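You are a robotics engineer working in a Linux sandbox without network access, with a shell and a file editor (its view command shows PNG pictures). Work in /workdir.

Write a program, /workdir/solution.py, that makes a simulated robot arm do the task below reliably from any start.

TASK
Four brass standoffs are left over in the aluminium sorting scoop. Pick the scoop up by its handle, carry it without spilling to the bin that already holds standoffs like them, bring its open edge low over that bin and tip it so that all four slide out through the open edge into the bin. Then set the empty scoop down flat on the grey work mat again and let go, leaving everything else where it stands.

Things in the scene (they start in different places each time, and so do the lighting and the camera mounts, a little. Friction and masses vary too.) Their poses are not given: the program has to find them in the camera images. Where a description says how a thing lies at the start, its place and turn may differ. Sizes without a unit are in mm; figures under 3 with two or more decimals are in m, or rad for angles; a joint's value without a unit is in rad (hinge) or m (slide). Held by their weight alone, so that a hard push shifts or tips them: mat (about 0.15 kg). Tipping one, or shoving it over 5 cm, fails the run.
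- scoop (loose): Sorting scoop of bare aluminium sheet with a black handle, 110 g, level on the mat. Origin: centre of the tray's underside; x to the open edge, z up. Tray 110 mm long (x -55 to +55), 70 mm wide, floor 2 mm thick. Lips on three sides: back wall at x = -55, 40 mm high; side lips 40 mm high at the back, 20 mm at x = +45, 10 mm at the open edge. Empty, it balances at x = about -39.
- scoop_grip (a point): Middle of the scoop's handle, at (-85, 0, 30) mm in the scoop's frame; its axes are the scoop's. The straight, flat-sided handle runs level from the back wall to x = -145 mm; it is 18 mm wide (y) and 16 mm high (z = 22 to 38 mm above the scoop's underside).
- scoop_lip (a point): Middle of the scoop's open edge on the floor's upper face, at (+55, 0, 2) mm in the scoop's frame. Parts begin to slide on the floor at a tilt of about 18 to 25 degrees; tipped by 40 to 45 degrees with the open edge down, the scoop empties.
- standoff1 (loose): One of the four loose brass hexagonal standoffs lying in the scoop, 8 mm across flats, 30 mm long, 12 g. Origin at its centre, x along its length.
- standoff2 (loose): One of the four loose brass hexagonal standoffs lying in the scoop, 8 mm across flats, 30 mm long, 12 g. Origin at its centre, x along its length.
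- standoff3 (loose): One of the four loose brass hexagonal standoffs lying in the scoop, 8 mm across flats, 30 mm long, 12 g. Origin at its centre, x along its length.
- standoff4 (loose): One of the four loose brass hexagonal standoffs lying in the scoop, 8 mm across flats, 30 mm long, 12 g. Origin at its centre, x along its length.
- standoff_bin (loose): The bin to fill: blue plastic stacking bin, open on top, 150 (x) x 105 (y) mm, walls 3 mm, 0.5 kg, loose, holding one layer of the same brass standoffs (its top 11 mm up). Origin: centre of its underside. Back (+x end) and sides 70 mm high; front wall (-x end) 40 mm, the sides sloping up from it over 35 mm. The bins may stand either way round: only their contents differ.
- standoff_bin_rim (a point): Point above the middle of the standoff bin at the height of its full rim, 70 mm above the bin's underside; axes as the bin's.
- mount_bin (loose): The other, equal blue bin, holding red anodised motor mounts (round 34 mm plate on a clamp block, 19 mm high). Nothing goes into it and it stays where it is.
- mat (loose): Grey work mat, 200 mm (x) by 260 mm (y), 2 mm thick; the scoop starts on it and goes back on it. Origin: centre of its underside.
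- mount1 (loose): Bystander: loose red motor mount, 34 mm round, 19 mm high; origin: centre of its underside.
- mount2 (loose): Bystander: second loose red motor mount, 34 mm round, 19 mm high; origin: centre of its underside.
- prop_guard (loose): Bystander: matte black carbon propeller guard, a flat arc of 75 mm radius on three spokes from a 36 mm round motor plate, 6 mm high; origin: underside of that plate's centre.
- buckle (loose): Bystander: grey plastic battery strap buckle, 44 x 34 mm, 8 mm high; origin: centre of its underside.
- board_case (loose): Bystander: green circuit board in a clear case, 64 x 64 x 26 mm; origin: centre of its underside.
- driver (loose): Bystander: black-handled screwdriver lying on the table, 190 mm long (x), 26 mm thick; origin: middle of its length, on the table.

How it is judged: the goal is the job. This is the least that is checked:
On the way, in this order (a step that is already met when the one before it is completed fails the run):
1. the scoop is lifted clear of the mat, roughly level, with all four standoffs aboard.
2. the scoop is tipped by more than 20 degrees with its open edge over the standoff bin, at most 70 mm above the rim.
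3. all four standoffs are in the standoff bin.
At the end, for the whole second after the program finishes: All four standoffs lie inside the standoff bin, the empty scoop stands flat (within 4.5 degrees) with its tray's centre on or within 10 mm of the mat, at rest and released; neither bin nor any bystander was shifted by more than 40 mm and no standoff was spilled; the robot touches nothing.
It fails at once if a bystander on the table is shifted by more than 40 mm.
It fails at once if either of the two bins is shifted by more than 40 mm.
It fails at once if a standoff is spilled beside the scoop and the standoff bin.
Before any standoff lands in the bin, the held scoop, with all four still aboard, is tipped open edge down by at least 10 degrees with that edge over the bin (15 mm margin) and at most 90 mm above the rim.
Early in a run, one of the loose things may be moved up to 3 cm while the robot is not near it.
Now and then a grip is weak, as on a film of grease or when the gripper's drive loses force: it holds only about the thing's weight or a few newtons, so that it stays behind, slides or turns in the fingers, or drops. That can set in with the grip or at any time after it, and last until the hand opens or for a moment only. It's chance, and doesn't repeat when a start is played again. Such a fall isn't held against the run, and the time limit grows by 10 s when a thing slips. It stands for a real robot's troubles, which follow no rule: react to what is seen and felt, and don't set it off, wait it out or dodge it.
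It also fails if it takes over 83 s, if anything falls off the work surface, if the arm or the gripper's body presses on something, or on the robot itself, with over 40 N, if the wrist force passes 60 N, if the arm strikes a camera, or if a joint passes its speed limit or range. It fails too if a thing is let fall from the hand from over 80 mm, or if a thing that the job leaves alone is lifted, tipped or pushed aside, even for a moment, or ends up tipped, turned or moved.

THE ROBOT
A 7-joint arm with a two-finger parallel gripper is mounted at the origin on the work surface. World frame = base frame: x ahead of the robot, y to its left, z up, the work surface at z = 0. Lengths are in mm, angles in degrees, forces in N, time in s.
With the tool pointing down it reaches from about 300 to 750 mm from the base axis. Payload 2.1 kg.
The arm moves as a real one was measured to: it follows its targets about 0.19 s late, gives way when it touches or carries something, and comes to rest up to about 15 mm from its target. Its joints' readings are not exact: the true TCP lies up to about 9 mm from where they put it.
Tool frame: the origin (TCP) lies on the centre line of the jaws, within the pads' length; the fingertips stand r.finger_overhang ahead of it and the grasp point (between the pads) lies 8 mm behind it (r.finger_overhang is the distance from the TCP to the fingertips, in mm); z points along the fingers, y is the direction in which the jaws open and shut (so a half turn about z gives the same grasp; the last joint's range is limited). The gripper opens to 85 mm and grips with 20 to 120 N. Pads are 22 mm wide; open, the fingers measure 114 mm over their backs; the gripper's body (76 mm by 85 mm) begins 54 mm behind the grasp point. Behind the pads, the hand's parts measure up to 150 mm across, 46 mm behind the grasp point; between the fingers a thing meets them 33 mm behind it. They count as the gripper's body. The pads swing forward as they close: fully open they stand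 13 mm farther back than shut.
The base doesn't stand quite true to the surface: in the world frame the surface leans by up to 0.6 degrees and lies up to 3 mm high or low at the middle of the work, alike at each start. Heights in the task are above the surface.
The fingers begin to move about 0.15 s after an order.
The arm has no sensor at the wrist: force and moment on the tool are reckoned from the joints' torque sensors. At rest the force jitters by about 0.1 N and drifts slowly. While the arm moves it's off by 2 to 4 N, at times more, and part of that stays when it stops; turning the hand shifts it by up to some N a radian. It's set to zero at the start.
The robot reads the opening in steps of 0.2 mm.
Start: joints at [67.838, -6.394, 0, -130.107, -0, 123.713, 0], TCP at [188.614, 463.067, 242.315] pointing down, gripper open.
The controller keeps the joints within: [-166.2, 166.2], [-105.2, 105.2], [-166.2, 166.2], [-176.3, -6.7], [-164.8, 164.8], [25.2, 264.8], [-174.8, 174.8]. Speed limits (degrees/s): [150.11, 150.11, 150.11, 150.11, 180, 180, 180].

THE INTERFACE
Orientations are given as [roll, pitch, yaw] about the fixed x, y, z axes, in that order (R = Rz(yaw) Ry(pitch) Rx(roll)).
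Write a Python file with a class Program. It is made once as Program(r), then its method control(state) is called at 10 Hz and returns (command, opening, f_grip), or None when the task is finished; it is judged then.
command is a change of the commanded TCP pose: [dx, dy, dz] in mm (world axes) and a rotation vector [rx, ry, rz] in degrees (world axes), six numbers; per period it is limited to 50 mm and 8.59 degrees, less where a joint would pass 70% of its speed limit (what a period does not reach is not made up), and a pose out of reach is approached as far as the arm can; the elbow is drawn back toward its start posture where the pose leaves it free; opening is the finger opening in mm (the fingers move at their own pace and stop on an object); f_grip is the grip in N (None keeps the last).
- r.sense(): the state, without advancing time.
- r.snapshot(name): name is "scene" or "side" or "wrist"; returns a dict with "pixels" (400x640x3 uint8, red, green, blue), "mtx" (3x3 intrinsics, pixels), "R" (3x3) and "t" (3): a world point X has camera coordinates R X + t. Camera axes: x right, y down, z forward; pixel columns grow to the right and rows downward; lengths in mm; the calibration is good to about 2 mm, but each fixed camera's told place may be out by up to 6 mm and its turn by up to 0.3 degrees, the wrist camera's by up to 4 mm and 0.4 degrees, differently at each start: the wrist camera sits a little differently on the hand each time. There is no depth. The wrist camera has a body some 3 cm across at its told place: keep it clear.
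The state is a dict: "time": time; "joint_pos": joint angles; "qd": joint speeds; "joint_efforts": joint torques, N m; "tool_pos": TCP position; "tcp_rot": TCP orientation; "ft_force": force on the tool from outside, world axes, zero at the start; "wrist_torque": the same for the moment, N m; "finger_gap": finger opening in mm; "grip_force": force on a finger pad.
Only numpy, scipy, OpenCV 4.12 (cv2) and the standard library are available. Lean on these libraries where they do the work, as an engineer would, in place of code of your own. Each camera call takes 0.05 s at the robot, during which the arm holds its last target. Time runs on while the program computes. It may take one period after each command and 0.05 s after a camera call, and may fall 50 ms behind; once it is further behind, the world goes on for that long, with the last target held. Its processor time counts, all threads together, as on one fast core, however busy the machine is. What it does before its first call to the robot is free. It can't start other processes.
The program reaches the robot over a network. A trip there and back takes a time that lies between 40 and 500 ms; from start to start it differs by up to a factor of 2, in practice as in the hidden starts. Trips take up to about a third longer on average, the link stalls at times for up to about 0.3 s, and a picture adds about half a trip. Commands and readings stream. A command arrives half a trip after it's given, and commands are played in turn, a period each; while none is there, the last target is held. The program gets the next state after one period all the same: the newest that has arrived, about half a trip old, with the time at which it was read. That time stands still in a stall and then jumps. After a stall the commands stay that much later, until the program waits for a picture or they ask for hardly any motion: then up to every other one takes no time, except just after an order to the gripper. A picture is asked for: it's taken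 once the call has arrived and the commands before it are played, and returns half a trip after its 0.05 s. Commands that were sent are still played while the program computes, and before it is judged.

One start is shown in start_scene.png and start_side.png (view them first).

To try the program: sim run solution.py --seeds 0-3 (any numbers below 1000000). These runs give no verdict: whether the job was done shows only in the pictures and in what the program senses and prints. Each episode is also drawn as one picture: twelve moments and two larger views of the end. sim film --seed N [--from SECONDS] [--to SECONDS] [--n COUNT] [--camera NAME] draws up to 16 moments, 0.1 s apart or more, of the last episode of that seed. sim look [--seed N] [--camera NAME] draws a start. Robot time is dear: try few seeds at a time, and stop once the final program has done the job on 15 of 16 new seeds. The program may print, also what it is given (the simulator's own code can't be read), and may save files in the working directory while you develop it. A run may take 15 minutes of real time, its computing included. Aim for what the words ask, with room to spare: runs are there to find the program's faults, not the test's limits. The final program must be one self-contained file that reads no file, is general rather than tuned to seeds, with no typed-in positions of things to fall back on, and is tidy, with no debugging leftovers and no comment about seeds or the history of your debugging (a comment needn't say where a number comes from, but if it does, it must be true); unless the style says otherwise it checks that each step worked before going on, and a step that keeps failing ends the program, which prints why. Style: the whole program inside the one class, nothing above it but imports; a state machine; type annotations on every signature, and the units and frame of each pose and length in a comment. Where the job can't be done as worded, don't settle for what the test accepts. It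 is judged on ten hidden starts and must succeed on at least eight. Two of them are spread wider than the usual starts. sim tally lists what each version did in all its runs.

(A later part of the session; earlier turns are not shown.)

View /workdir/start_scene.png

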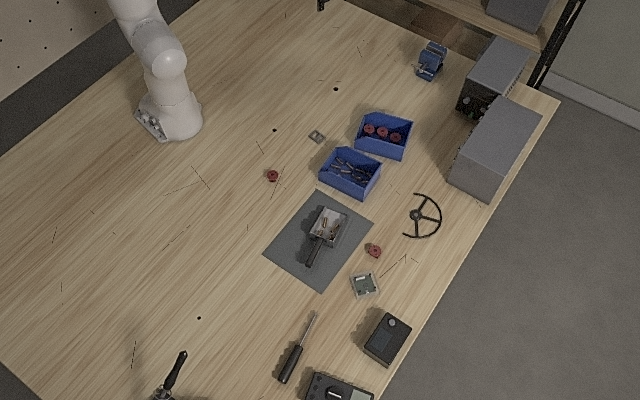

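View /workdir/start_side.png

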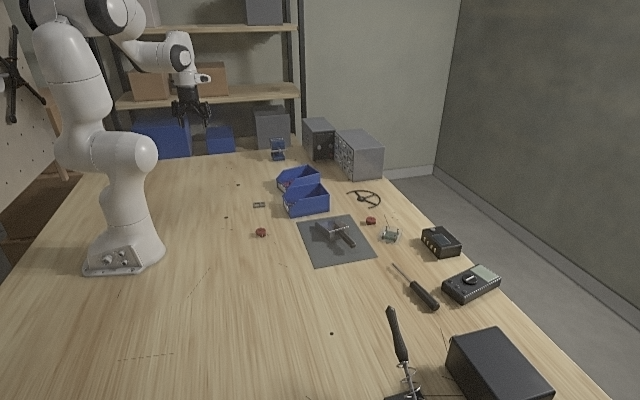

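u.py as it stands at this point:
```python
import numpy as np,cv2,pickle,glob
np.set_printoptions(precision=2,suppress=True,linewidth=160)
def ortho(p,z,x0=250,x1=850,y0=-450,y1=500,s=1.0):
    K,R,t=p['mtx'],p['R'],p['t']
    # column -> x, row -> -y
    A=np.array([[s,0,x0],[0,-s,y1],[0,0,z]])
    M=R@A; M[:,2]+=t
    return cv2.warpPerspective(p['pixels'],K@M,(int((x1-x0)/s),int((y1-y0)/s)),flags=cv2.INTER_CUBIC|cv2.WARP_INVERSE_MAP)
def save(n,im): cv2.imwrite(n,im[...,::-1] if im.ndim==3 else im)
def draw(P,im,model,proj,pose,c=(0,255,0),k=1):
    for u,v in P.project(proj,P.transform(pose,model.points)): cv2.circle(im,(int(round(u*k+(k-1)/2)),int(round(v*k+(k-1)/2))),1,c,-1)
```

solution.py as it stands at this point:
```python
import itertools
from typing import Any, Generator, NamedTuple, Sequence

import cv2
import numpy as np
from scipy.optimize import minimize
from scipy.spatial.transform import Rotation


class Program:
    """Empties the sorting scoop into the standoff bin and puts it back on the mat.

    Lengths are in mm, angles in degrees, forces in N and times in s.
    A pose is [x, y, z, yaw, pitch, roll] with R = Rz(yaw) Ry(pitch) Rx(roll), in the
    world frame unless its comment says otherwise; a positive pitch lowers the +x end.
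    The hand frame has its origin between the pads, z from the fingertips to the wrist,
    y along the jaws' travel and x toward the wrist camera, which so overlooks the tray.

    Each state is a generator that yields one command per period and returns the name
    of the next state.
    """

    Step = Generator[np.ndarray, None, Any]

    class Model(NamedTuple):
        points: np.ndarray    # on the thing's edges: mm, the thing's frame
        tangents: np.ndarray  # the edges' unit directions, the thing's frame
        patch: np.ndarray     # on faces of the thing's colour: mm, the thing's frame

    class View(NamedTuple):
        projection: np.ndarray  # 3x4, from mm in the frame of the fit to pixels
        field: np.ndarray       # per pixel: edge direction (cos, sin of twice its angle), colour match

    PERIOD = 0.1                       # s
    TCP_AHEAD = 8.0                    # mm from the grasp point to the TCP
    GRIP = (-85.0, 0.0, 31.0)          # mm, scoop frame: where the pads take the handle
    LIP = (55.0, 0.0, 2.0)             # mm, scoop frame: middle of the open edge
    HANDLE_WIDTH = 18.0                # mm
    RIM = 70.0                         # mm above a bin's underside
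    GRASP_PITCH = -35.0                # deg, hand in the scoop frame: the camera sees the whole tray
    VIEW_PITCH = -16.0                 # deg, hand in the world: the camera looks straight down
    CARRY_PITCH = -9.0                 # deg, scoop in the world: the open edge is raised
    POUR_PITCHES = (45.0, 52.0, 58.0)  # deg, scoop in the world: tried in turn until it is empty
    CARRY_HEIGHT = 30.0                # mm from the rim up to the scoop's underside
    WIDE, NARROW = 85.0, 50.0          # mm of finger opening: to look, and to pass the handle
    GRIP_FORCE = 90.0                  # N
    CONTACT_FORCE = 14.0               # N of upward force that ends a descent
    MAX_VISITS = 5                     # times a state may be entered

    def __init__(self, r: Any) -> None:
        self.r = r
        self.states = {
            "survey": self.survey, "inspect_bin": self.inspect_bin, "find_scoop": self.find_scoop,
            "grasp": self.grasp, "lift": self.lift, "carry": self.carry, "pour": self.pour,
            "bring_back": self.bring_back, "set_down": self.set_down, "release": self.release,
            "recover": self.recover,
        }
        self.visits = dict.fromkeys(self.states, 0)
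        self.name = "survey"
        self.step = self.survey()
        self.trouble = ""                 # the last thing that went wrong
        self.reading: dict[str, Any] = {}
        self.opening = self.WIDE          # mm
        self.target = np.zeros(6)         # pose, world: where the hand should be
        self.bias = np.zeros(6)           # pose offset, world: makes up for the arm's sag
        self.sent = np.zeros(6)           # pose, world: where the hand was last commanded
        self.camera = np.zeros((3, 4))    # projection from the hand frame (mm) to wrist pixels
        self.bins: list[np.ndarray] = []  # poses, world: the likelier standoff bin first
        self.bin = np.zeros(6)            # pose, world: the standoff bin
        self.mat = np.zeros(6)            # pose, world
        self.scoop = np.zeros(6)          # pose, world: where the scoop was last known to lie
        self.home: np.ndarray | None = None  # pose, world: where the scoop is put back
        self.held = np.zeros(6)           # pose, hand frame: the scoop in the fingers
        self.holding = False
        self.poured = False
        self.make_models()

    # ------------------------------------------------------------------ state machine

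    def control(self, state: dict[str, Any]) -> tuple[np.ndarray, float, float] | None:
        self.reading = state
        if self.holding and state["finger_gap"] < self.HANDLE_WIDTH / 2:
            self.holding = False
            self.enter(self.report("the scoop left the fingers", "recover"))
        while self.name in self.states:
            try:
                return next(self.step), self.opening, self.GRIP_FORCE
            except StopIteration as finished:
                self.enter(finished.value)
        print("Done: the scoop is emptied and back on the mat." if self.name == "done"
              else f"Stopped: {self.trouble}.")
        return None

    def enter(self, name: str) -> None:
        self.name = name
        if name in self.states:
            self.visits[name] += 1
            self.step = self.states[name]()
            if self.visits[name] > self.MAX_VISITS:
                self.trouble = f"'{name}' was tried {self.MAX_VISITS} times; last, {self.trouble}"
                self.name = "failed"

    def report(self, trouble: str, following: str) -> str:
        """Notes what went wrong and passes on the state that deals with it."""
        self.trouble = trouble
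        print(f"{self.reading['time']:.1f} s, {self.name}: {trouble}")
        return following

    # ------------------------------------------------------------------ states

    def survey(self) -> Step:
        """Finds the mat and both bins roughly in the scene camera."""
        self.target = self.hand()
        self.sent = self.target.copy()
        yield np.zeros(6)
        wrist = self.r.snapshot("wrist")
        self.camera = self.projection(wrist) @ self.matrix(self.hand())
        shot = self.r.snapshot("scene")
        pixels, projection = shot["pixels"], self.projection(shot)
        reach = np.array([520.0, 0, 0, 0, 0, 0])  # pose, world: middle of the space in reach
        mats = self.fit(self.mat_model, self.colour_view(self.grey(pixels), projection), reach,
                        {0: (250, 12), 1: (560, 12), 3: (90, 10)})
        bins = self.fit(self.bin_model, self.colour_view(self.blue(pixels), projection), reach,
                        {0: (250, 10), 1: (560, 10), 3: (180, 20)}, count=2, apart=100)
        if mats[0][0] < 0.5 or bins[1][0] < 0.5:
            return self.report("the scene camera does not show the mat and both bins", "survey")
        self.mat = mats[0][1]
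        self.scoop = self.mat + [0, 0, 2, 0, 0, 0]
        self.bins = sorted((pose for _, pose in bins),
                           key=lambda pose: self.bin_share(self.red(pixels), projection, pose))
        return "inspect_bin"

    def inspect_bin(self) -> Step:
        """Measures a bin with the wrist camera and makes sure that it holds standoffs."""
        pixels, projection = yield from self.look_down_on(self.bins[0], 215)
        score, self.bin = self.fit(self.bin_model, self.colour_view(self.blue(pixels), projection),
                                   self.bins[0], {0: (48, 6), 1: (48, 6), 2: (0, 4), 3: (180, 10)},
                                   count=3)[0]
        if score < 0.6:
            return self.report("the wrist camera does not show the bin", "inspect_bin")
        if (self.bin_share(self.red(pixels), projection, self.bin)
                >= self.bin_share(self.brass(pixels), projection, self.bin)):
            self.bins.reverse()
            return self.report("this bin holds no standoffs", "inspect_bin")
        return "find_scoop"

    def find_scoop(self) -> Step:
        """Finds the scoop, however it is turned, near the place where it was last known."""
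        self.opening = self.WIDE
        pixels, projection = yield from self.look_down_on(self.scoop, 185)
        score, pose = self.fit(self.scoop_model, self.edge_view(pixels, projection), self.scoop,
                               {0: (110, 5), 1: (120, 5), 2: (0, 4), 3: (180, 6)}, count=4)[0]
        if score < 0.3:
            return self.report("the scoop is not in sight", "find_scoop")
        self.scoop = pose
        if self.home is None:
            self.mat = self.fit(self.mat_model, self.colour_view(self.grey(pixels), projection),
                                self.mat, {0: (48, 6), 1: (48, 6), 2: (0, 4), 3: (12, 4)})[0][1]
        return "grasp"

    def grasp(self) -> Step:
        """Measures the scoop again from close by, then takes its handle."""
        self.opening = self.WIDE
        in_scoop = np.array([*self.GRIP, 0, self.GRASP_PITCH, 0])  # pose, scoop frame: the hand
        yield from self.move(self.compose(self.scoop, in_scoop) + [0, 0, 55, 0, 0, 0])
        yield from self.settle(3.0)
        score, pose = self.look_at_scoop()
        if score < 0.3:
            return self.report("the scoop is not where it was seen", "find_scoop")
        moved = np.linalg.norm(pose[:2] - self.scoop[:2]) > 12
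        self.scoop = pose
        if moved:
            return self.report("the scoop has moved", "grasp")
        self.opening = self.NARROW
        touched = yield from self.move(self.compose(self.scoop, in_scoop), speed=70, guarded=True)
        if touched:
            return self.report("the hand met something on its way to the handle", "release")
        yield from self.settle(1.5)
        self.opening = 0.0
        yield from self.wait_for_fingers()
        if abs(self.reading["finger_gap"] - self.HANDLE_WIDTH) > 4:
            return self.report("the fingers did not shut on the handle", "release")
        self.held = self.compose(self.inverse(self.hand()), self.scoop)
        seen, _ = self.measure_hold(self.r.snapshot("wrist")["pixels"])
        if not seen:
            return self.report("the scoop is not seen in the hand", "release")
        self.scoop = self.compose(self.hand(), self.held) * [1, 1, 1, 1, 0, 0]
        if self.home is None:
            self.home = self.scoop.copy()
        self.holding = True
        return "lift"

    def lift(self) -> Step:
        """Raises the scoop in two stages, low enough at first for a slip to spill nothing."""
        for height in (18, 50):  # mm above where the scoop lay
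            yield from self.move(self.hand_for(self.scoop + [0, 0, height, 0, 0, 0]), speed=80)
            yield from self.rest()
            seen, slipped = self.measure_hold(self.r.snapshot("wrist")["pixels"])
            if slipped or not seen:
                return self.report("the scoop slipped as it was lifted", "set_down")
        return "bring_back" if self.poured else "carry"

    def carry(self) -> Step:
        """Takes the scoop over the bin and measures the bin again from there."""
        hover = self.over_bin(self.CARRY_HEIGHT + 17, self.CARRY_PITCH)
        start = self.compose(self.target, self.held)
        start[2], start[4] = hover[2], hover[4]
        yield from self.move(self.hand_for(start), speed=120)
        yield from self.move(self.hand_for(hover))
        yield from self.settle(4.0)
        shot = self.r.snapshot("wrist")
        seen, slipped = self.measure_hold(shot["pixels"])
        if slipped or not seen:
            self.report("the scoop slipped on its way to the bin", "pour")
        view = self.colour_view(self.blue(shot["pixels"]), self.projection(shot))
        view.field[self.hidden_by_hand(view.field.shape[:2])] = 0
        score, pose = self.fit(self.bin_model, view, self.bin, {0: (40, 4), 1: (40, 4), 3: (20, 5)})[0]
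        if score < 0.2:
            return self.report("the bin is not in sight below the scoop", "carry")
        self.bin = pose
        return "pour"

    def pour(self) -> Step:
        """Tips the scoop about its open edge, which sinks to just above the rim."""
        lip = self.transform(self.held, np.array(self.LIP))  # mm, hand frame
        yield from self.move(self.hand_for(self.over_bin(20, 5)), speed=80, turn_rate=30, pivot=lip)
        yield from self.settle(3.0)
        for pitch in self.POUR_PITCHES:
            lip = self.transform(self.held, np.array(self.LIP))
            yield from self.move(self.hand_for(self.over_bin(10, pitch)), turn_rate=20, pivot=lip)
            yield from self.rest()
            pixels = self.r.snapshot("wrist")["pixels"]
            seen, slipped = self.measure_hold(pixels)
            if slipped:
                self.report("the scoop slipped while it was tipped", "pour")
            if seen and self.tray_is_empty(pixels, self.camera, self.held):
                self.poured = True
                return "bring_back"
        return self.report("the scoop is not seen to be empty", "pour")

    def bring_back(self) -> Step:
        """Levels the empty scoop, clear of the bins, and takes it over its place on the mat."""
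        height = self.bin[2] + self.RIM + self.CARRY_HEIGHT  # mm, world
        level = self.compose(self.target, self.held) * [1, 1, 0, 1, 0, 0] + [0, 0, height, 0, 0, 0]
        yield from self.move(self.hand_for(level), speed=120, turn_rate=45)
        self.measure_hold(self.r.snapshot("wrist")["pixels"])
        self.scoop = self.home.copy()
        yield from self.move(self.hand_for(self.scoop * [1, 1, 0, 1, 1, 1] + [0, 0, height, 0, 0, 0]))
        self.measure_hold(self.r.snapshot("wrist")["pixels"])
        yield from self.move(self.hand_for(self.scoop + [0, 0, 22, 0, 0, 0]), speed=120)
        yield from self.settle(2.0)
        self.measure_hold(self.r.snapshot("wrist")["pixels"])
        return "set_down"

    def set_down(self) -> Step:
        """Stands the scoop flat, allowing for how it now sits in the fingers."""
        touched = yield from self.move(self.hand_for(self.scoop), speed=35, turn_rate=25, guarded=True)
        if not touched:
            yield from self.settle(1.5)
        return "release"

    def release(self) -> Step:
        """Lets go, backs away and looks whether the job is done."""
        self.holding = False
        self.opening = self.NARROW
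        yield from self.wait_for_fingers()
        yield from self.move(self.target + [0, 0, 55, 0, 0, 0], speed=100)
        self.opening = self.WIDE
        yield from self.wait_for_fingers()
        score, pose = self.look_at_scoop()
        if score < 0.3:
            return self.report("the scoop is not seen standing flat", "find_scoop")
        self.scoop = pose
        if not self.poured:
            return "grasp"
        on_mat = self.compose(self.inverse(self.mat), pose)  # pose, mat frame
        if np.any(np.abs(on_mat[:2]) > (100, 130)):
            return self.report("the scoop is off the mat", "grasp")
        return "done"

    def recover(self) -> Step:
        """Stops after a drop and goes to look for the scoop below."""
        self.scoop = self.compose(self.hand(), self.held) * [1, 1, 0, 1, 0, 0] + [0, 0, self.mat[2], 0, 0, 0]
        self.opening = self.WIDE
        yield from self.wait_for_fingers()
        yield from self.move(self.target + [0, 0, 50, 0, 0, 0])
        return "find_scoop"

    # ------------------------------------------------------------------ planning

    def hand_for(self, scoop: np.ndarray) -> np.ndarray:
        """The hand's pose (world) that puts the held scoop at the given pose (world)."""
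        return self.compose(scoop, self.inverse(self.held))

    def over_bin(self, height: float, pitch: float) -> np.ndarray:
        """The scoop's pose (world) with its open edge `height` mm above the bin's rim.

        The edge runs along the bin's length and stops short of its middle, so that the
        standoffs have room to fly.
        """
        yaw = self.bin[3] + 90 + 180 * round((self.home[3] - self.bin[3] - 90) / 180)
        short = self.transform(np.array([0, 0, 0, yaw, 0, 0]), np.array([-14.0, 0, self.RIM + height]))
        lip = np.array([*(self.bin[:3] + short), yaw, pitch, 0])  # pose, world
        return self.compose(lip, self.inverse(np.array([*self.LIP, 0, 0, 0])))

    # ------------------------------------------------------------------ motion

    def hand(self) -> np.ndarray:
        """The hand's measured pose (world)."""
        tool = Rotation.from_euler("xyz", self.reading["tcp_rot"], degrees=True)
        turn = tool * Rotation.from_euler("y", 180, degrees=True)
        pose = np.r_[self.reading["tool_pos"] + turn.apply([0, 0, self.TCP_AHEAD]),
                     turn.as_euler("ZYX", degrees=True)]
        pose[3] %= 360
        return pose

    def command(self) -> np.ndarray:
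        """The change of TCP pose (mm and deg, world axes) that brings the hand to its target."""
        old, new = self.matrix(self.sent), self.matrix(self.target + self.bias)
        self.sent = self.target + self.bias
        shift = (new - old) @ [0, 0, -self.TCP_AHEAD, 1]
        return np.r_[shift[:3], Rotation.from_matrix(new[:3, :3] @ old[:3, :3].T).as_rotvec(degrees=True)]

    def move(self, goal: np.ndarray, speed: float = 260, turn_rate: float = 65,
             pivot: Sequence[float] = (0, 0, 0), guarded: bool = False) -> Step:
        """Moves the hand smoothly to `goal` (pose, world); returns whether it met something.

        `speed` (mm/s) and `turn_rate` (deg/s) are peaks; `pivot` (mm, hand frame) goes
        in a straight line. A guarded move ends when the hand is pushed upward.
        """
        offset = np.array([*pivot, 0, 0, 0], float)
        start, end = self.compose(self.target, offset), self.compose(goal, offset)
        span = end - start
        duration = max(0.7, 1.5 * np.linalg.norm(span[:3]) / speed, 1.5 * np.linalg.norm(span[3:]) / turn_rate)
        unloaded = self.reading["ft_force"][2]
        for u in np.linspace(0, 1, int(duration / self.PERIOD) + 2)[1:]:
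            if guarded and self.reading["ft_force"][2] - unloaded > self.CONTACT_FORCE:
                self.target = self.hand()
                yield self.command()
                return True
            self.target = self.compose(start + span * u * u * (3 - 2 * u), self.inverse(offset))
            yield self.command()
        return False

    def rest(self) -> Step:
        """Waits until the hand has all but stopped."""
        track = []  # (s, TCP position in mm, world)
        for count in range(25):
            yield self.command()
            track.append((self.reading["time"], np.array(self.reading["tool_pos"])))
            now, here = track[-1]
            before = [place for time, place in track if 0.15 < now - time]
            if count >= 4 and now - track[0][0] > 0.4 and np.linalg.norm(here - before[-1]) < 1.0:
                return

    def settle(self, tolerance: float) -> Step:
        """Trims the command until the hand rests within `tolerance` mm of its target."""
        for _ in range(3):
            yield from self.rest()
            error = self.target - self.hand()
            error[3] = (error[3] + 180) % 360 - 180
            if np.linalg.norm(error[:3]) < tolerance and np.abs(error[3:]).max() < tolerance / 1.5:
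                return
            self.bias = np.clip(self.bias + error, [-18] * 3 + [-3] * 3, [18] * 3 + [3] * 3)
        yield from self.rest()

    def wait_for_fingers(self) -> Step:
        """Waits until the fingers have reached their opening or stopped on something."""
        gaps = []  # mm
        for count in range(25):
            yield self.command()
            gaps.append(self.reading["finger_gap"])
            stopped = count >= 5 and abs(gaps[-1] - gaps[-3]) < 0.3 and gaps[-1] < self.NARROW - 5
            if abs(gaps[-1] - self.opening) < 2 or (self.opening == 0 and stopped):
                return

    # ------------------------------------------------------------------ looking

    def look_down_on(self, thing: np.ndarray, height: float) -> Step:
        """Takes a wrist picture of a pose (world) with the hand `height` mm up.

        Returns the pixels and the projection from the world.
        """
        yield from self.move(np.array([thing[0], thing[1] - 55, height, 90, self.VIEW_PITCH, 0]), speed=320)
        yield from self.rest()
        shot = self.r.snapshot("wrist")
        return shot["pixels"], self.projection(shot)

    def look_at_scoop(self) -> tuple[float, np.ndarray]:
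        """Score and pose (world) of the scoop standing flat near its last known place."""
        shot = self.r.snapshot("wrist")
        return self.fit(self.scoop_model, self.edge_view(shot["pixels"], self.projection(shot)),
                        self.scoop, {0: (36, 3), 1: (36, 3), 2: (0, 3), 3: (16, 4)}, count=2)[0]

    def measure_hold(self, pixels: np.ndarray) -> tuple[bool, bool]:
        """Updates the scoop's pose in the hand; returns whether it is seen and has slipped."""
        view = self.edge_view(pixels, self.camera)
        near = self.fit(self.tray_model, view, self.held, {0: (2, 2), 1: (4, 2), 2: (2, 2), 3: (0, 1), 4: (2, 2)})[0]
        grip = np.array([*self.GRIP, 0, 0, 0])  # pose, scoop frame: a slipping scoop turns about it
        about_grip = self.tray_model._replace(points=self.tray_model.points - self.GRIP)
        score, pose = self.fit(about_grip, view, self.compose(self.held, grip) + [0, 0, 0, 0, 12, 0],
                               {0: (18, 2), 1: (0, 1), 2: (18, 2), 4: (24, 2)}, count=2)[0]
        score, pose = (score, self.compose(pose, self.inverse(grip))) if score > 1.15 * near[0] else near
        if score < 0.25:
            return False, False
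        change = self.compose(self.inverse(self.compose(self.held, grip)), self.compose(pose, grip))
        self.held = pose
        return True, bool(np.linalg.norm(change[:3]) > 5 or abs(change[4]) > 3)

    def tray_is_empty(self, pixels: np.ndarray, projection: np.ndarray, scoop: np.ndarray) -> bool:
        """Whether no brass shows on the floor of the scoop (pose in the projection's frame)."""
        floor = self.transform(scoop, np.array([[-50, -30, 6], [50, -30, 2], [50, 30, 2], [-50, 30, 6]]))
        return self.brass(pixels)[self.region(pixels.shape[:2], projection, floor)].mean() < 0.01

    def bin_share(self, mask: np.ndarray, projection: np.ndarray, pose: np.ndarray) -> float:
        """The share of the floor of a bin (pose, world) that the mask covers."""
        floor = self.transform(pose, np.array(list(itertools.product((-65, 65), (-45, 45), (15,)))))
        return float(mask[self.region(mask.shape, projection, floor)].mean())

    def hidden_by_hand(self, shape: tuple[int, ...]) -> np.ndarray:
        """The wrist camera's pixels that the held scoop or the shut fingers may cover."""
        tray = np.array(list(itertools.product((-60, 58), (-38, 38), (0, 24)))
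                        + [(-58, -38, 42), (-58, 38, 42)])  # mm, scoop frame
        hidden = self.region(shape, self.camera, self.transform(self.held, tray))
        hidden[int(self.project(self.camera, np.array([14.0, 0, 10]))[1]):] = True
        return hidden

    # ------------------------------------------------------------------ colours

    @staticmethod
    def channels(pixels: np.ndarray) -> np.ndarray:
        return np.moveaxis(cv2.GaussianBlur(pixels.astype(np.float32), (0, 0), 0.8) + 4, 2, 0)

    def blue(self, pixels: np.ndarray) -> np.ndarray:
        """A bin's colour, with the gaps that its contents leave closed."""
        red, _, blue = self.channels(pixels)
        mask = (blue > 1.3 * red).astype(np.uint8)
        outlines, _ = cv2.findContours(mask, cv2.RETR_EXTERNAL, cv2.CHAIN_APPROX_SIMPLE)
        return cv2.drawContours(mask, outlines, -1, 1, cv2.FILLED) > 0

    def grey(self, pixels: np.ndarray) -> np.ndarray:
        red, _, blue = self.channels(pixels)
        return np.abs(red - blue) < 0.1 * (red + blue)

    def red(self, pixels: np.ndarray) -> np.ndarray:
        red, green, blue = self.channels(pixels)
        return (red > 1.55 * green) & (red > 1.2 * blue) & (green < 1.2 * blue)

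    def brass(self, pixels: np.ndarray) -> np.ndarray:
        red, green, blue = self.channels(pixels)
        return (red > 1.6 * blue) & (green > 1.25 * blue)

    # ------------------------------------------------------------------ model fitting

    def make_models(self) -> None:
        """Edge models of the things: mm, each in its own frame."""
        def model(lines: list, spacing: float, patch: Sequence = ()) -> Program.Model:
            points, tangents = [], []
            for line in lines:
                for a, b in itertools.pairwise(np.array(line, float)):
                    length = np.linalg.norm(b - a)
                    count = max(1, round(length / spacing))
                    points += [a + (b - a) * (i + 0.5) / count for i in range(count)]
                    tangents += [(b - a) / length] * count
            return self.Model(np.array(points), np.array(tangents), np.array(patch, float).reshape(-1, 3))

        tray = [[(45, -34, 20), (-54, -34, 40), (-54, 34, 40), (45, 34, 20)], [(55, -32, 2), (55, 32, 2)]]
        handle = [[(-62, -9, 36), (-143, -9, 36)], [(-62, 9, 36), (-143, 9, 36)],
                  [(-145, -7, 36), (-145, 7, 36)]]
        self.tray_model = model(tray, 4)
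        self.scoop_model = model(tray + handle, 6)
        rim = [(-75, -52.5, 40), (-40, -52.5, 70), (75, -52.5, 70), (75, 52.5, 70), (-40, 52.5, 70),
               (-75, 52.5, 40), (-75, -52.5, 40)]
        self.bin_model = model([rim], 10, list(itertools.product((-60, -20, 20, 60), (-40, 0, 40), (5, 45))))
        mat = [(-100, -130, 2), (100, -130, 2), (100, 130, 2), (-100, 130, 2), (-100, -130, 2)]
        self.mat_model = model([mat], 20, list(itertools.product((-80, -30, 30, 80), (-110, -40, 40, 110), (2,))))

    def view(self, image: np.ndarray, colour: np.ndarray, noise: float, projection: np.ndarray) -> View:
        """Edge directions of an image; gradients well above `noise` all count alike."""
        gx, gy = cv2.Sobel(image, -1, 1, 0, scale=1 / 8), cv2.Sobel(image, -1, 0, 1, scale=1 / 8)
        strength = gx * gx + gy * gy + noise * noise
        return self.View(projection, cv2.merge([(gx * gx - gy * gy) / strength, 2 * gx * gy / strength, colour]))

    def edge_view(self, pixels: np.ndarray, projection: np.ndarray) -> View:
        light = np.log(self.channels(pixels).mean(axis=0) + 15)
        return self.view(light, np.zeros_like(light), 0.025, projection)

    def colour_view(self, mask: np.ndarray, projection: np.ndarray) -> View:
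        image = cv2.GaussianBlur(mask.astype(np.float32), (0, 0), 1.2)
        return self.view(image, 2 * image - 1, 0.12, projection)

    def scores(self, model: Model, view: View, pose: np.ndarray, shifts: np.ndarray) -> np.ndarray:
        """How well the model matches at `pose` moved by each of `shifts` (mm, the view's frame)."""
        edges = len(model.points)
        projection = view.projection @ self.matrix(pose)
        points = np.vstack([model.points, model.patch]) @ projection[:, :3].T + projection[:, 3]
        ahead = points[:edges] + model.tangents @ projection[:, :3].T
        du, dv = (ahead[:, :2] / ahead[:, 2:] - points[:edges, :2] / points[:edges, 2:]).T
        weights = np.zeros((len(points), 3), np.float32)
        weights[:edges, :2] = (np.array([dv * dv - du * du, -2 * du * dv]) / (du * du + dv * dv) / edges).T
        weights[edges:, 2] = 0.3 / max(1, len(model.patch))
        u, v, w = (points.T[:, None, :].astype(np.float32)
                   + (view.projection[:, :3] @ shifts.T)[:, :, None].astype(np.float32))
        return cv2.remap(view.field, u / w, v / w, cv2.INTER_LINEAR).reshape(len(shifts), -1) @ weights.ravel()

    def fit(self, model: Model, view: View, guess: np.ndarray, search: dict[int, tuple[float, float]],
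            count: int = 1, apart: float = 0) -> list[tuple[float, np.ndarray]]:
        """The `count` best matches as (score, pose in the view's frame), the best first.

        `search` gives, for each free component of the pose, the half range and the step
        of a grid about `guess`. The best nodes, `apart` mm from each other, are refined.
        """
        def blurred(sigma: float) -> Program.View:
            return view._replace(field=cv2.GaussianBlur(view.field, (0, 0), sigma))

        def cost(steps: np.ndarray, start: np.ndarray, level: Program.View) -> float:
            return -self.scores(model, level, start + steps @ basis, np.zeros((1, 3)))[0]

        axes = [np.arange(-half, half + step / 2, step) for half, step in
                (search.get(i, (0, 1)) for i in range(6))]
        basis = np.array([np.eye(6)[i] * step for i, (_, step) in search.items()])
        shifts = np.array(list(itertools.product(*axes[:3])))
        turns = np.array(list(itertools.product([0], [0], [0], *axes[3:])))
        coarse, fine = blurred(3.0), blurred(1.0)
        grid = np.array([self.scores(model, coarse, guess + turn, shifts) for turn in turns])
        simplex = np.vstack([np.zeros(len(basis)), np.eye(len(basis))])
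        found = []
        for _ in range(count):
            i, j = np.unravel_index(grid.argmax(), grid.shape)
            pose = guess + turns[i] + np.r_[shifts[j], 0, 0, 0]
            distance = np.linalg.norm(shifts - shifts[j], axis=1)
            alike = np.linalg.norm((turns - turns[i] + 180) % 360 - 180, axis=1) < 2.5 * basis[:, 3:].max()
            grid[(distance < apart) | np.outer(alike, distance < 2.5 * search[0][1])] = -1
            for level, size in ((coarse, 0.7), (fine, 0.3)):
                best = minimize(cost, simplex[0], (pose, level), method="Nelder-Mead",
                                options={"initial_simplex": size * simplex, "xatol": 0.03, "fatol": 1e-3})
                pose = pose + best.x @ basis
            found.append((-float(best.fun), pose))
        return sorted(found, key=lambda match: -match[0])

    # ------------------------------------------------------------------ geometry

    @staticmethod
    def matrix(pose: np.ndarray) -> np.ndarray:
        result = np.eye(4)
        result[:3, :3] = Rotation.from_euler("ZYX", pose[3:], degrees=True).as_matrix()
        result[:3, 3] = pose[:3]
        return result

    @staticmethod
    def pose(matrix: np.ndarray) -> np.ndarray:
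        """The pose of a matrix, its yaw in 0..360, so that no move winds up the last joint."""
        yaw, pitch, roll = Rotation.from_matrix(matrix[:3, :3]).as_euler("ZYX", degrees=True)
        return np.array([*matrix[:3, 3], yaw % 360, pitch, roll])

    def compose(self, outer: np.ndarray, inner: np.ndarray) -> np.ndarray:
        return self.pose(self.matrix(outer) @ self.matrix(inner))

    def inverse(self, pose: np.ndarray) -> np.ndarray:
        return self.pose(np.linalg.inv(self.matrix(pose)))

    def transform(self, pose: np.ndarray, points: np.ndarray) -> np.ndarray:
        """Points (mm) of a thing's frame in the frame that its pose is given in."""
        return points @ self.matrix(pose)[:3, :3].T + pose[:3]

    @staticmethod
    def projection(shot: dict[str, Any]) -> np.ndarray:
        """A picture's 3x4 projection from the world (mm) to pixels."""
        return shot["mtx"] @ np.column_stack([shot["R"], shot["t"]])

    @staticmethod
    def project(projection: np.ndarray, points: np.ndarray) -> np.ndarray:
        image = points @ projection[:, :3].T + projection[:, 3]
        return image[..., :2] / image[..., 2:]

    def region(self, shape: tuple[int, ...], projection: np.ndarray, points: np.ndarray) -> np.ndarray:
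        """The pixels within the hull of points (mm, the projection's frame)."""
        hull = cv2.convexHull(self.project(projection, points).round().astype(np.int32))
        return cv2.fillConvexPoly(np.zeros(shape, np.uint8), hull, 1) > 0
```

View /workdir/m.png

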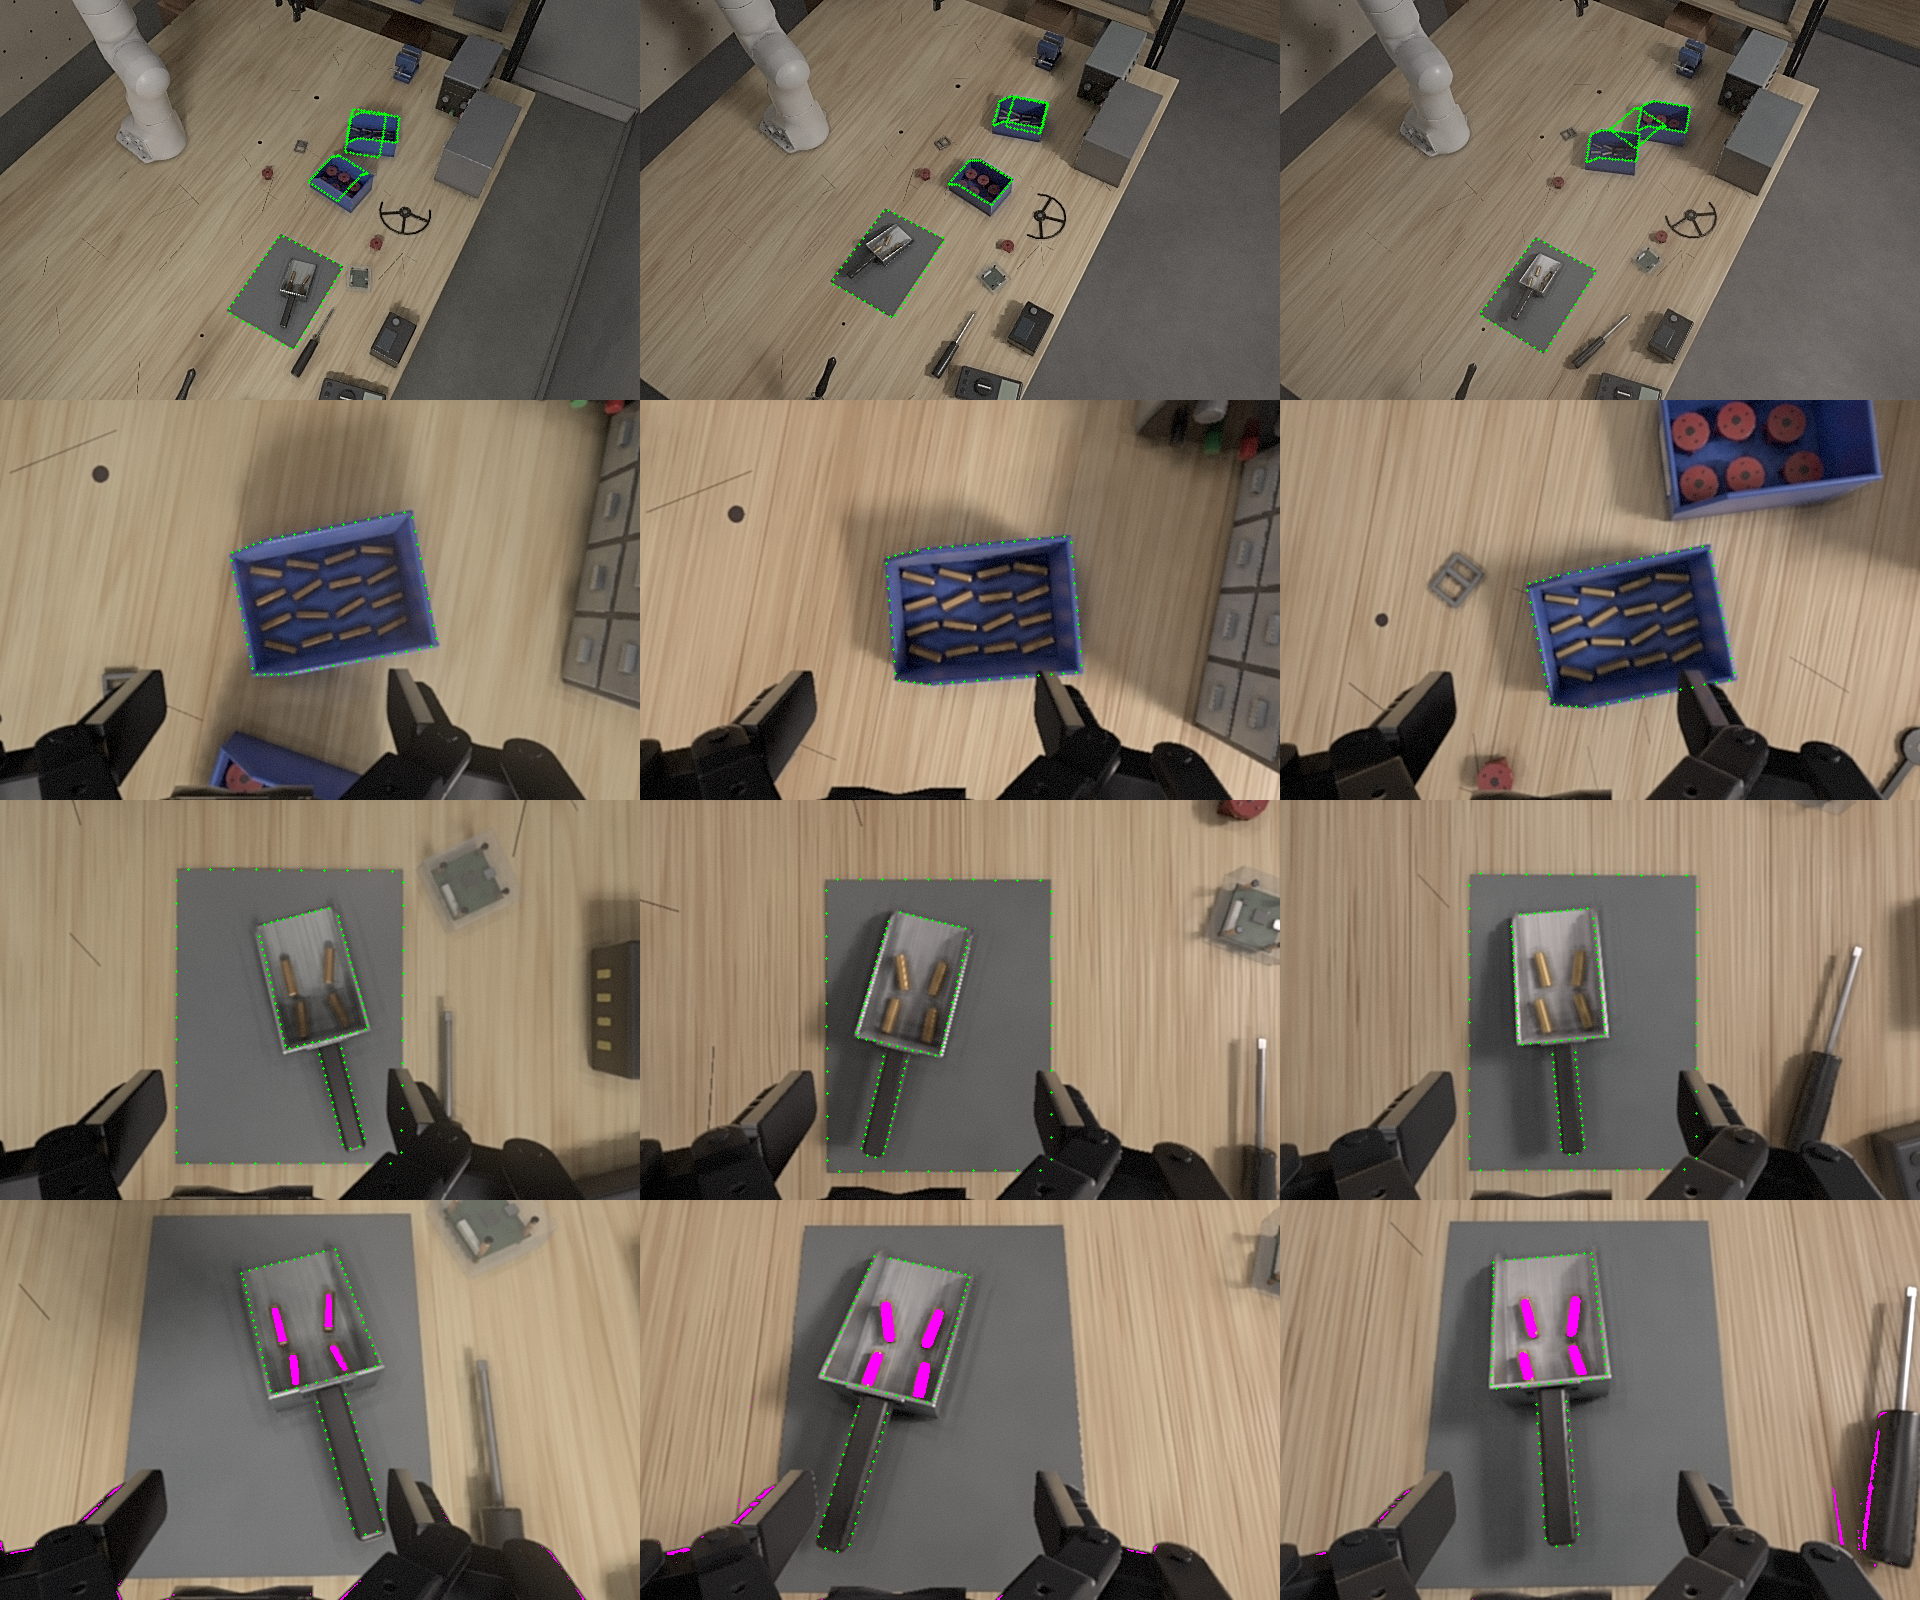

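```bash
cd /workdir; python3 - <<'E'
s=open('solution.py').read()
def rep(a,b):
    global s
    assert s.count(a)==1,a
    s=s.replace(a,b)
rep('''        reach = np.array([520.0, 0, 0, 0, 0, 0])  # pose, world: middle of the space in reach
        mats = self.fit(self.mat_model, self.colour_view(self.grey(pixels), projection), reach,
                        {0: (250, 12), 1: (560, 12), 3: (90, 10)})
        bins = self.fit(self.bin_model, self.colour_view(self.blue(pixels), projection), reach,
                        {0: (250, 10), 1: (560, 10), 3: (180, 20)}, count=2, apart=100)
        if mats[0][0] < 0.5 or bins[1][0] < 0.5:
            return self.report("the scene camera does not show the mat and both bins", "survey")
        self.mat = mats[0][1]
        self.scoop = self.mat + [0, 0, 2, 0, 0, 0]
        self.bins = sorted((pose for _, pose in bins),
                           key=lambda pose: self.bin_share(self.red(pixels), projection, pose))
''','''        reach = np.array([520.0, 0, 0, 0, 0, 0])  # pose, world: middle of the space in reach
        score, self.mat = self.fit(self.mat_model, self.colour_view(self.grey(pixels), projection),
                                   reach, {0: (256, 16), 1: (560, 16), 3: (90, 15)}, starts=2)
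        if score < 0.45:
            return self.report("the scene camera does not show the mat", "survey")
        self.scoop = self.mat + [0, 0, 2, 0, 0, 0]
        view = self.colour_view(self.blue(pixels), projection)
        self.bins = []
        for _ in range(2):
            score, pose = self.fit(self.box_model, view, reach,
                                   {0: (256, 16), 1: (560, 16), 3: (90, 18)}, starts=3)
            if score < 0.25:
                return self.report("the scene camera does not show both bins", "survey")
            self.bins.append(pose)
            view.field[self.region(pixels.shape[:2], projection, self.transform(pose, self.box_model.points))] = 0
        self.bins.sort(key=lambda pose: self.bin_share(self.red(pixels), projection, pose))
''')
rep('''                                   count=3)[0]''','''                                   starts=3)''')
rep("count=4)[0]","starts=4)")
rep("3: (12, 4)})[0][1]","3: (12, 4)})[1]")
rep("3: (20, 5)})[0]","3: (20, 5)})")
rep("3: (16, 4)}, count=2)[0]","3: (16, 4)}, starts=2)")
rep("4: (2, 2)})[0]","4: (2, 2)})")
rep("4: (24, 2)}, count=2)[0]","4: (24, 2)}, starts=2)")
rep('''            count: int = 1, apart: float = 0) -> list[tuple[float, np.ndarray]]:
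        """The `count` best matches as (score, pose in the view's frame), the best first.
''','''            starts: int = 1) -> tuple[float, np.ndarray]:
        """The best match of a model, as its score and its pose in the view's frame.
''')
rep("The best nodes, `apart` mm from each other, are refined.","The best `starts` nodes that lie apart are refined.")
rep("range(count):\n            i, j","range(starts):\n            i, j")
rep("grid[(distance < apart) | np.outer(alike, distance < 2.5 * search[0][1])] = -1","grid[np.outer(alike, distance < 2.5 * search[0][1])] = -1")
rep("return sorted(found, key=lambda match: -match[0])","return max(found, key=lambda match: match[0])")
rep('''        self.bin_model = model([rim], 10, list(itertools.product((-60, -20, 20, 60), (-40, 0, 40), (5, 45))))
''','''        base = [(-75, -52.5, 0), (75, -52.5, 0), (75, 52.5, 0), (-75, 52.5, 0), (-75, -52.5, 0)]
        corners = [[(x, y, 0), (x, y, 70 if x > 0 else 40)] for x, y, _ in base[:4]]
        inside = list(itertools.product((-60, -20, 20, 60), (-40, 0, 40), (5, 45)))
        self.bin_model = model([rim], 10, inside)                  # a bin seen from above
        self.box_model = model([rim, base, *corners], 20, inside)  # a bin seen obliquely
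''')
rep('''        tray = [[(45, -34, 20), (-54, -34, 40), (-54, 34, 40), (45, 34, 20)], [(55, -32, 2), (55, 32, 2)]]
''','''        tray = [[(45, -35, 20), (-55, -35, 40), (-55, 35, 40), (45, 35, 20)],
                [(45, -33, 20), (-53, -33, 40), (-53, 33, 40), (45, 33, 20)],
                [(55, -32, 2), (55, 32, 2)]]
''')
rep("model(tray + handle, 6)","model(tray + handle, 8)")
rep('''    def brass(self, pixels: np.ndarray) -> np.ndarray:
        red, green, blue = self.channels(pixels)
        return (red > 1.6 * blue) & (green > 1.25 * blue)
''','''    def brass(self, pixels: np.ndarray, warmth: float) -> np.ndarray:
        """Yellow pixels, their red above `warmth` times their blue."""
        red, green, blue = self.channels(pixels)
        return (red > warmth * blue) & (green - blue > 0.35 * (red - blue))
''')
rep("self.bin_share(self.brass(pixels)","self.bin_share(self.brass(pixels, 1.15)")
rep("self.brass(pixels)[","self.brass(pixels, 1.6)[")
rep("        self.r = r\n","        cv2.setNumThreads(1)\n        self.r = r\n")
open('solution.py','w').write(s)
E
for s in $(seq 6 29); do sim look --seed $s --camera scene; done >/dev/null
cat > t2.py <<'E'
from u import *; import solution,time
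class R:
    def snapshot(s,n): return s.d
r=R(); o=[]
base=pickle.load(open(sorted(glob.glob('d/p*.pkl'))[0],'rb'))
for i in list(range(1,7))+list(range(9,33)):
    r.d=dict(base['scene']); px=r.d['pixels']=cv2.imread(f'pics/look_{i}.png')[...,::-1].copy()
    P=solution.Program(r); P.reading=base['st']; f=P.fit; sc=[]
    def ff(*a,**k):
        x=f(*a,**k); sc.append(x[0]); return x
    P.fit=ff; t=time.process_time(); list(P.survey()); pr=P.projection(r.d)
    print(i,np.array(sc),P.mat[[0,1,3]],[b[[0,1,3]] for b in P.bins],np.array([P.bin_share(P.red(px),pr,b) for b in P.bins]),round(time.process_time()-t,2))
    im=px.copy(); draw(P,im,P.mat_model,pr,P.mat); draw(P,im,P.box_model,pr,P.bins[0]);draw(P,im,P.box_model,pr,P.bins[1],(255,255,0)); o.append(im[50:380,170:490])
save('m.png',np.vstack([np.hstack(o[i:i+6]) for i in range(0,30,6)]))
for f in sorted(glob.glob('d/q*.pkl')):
    d,l=pickle.load(open(f,'rb')); g=np.r_[d['scoop1']['cmd'][:2],0,0,0,0]+[0,30,0,0,0,0]
    for k in ('scoop1','scoop2','closed'):
        s=d[k]; px,pr=s['pixels'],P.projection(s); P=solution.Program(r)
        c=P.fit(P.scoop_model,P.edge_view(px,pr),g,{0: (110, 5), 1: (120, 5), 2: (0, 4), 3: (180, 6)}, starts=4)
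        m=P.fit(P.mat_model,P.edge_view(px,pr),g,{0: (48, 6), 1: (48, 6), 2: (0, 4), 3: (12, 4)})
        print(k,c,m)
E
python3 t2.py
```

View /workdir/m.png

```text
1 [0.88 0.57 0.29] [ 538.26 -274.45   -0.09] [array([485.59, 207.52,  21.08]), array([566.63, 393.41,  16.8 ])] [0.   0.07] 1.76
2 [0.94 0.78 0.58] [ 594.29 -230.57    0.65] [array([560.85, 330.22,  20.22]), array([563.66, 125.57,  -8.2 ])] [0.   0.12] 1.7
0.0 s, survey: the scene camera does not show both bins
3 [0.94 0.74 0.19] [ 462.76 -211.42    0.26] [array([550.48, 402.24,  16.06])] [0.] 1.55
Traceback (most recent call last):
  File "/workdir/t2.py", line 13, in <module>
    im=px.copy(); draw(P,im,P.mat_model,pr,P.mat); draw(P,im,P.box_model,pr,P.bins[0]);draw(P,im,P.box_model,pr,P.bins[1],(255,255,0)); o.append(im[50:380,170:490])
                                                                                                                ~~~~~~^^^
IndexError: list index out of range
```

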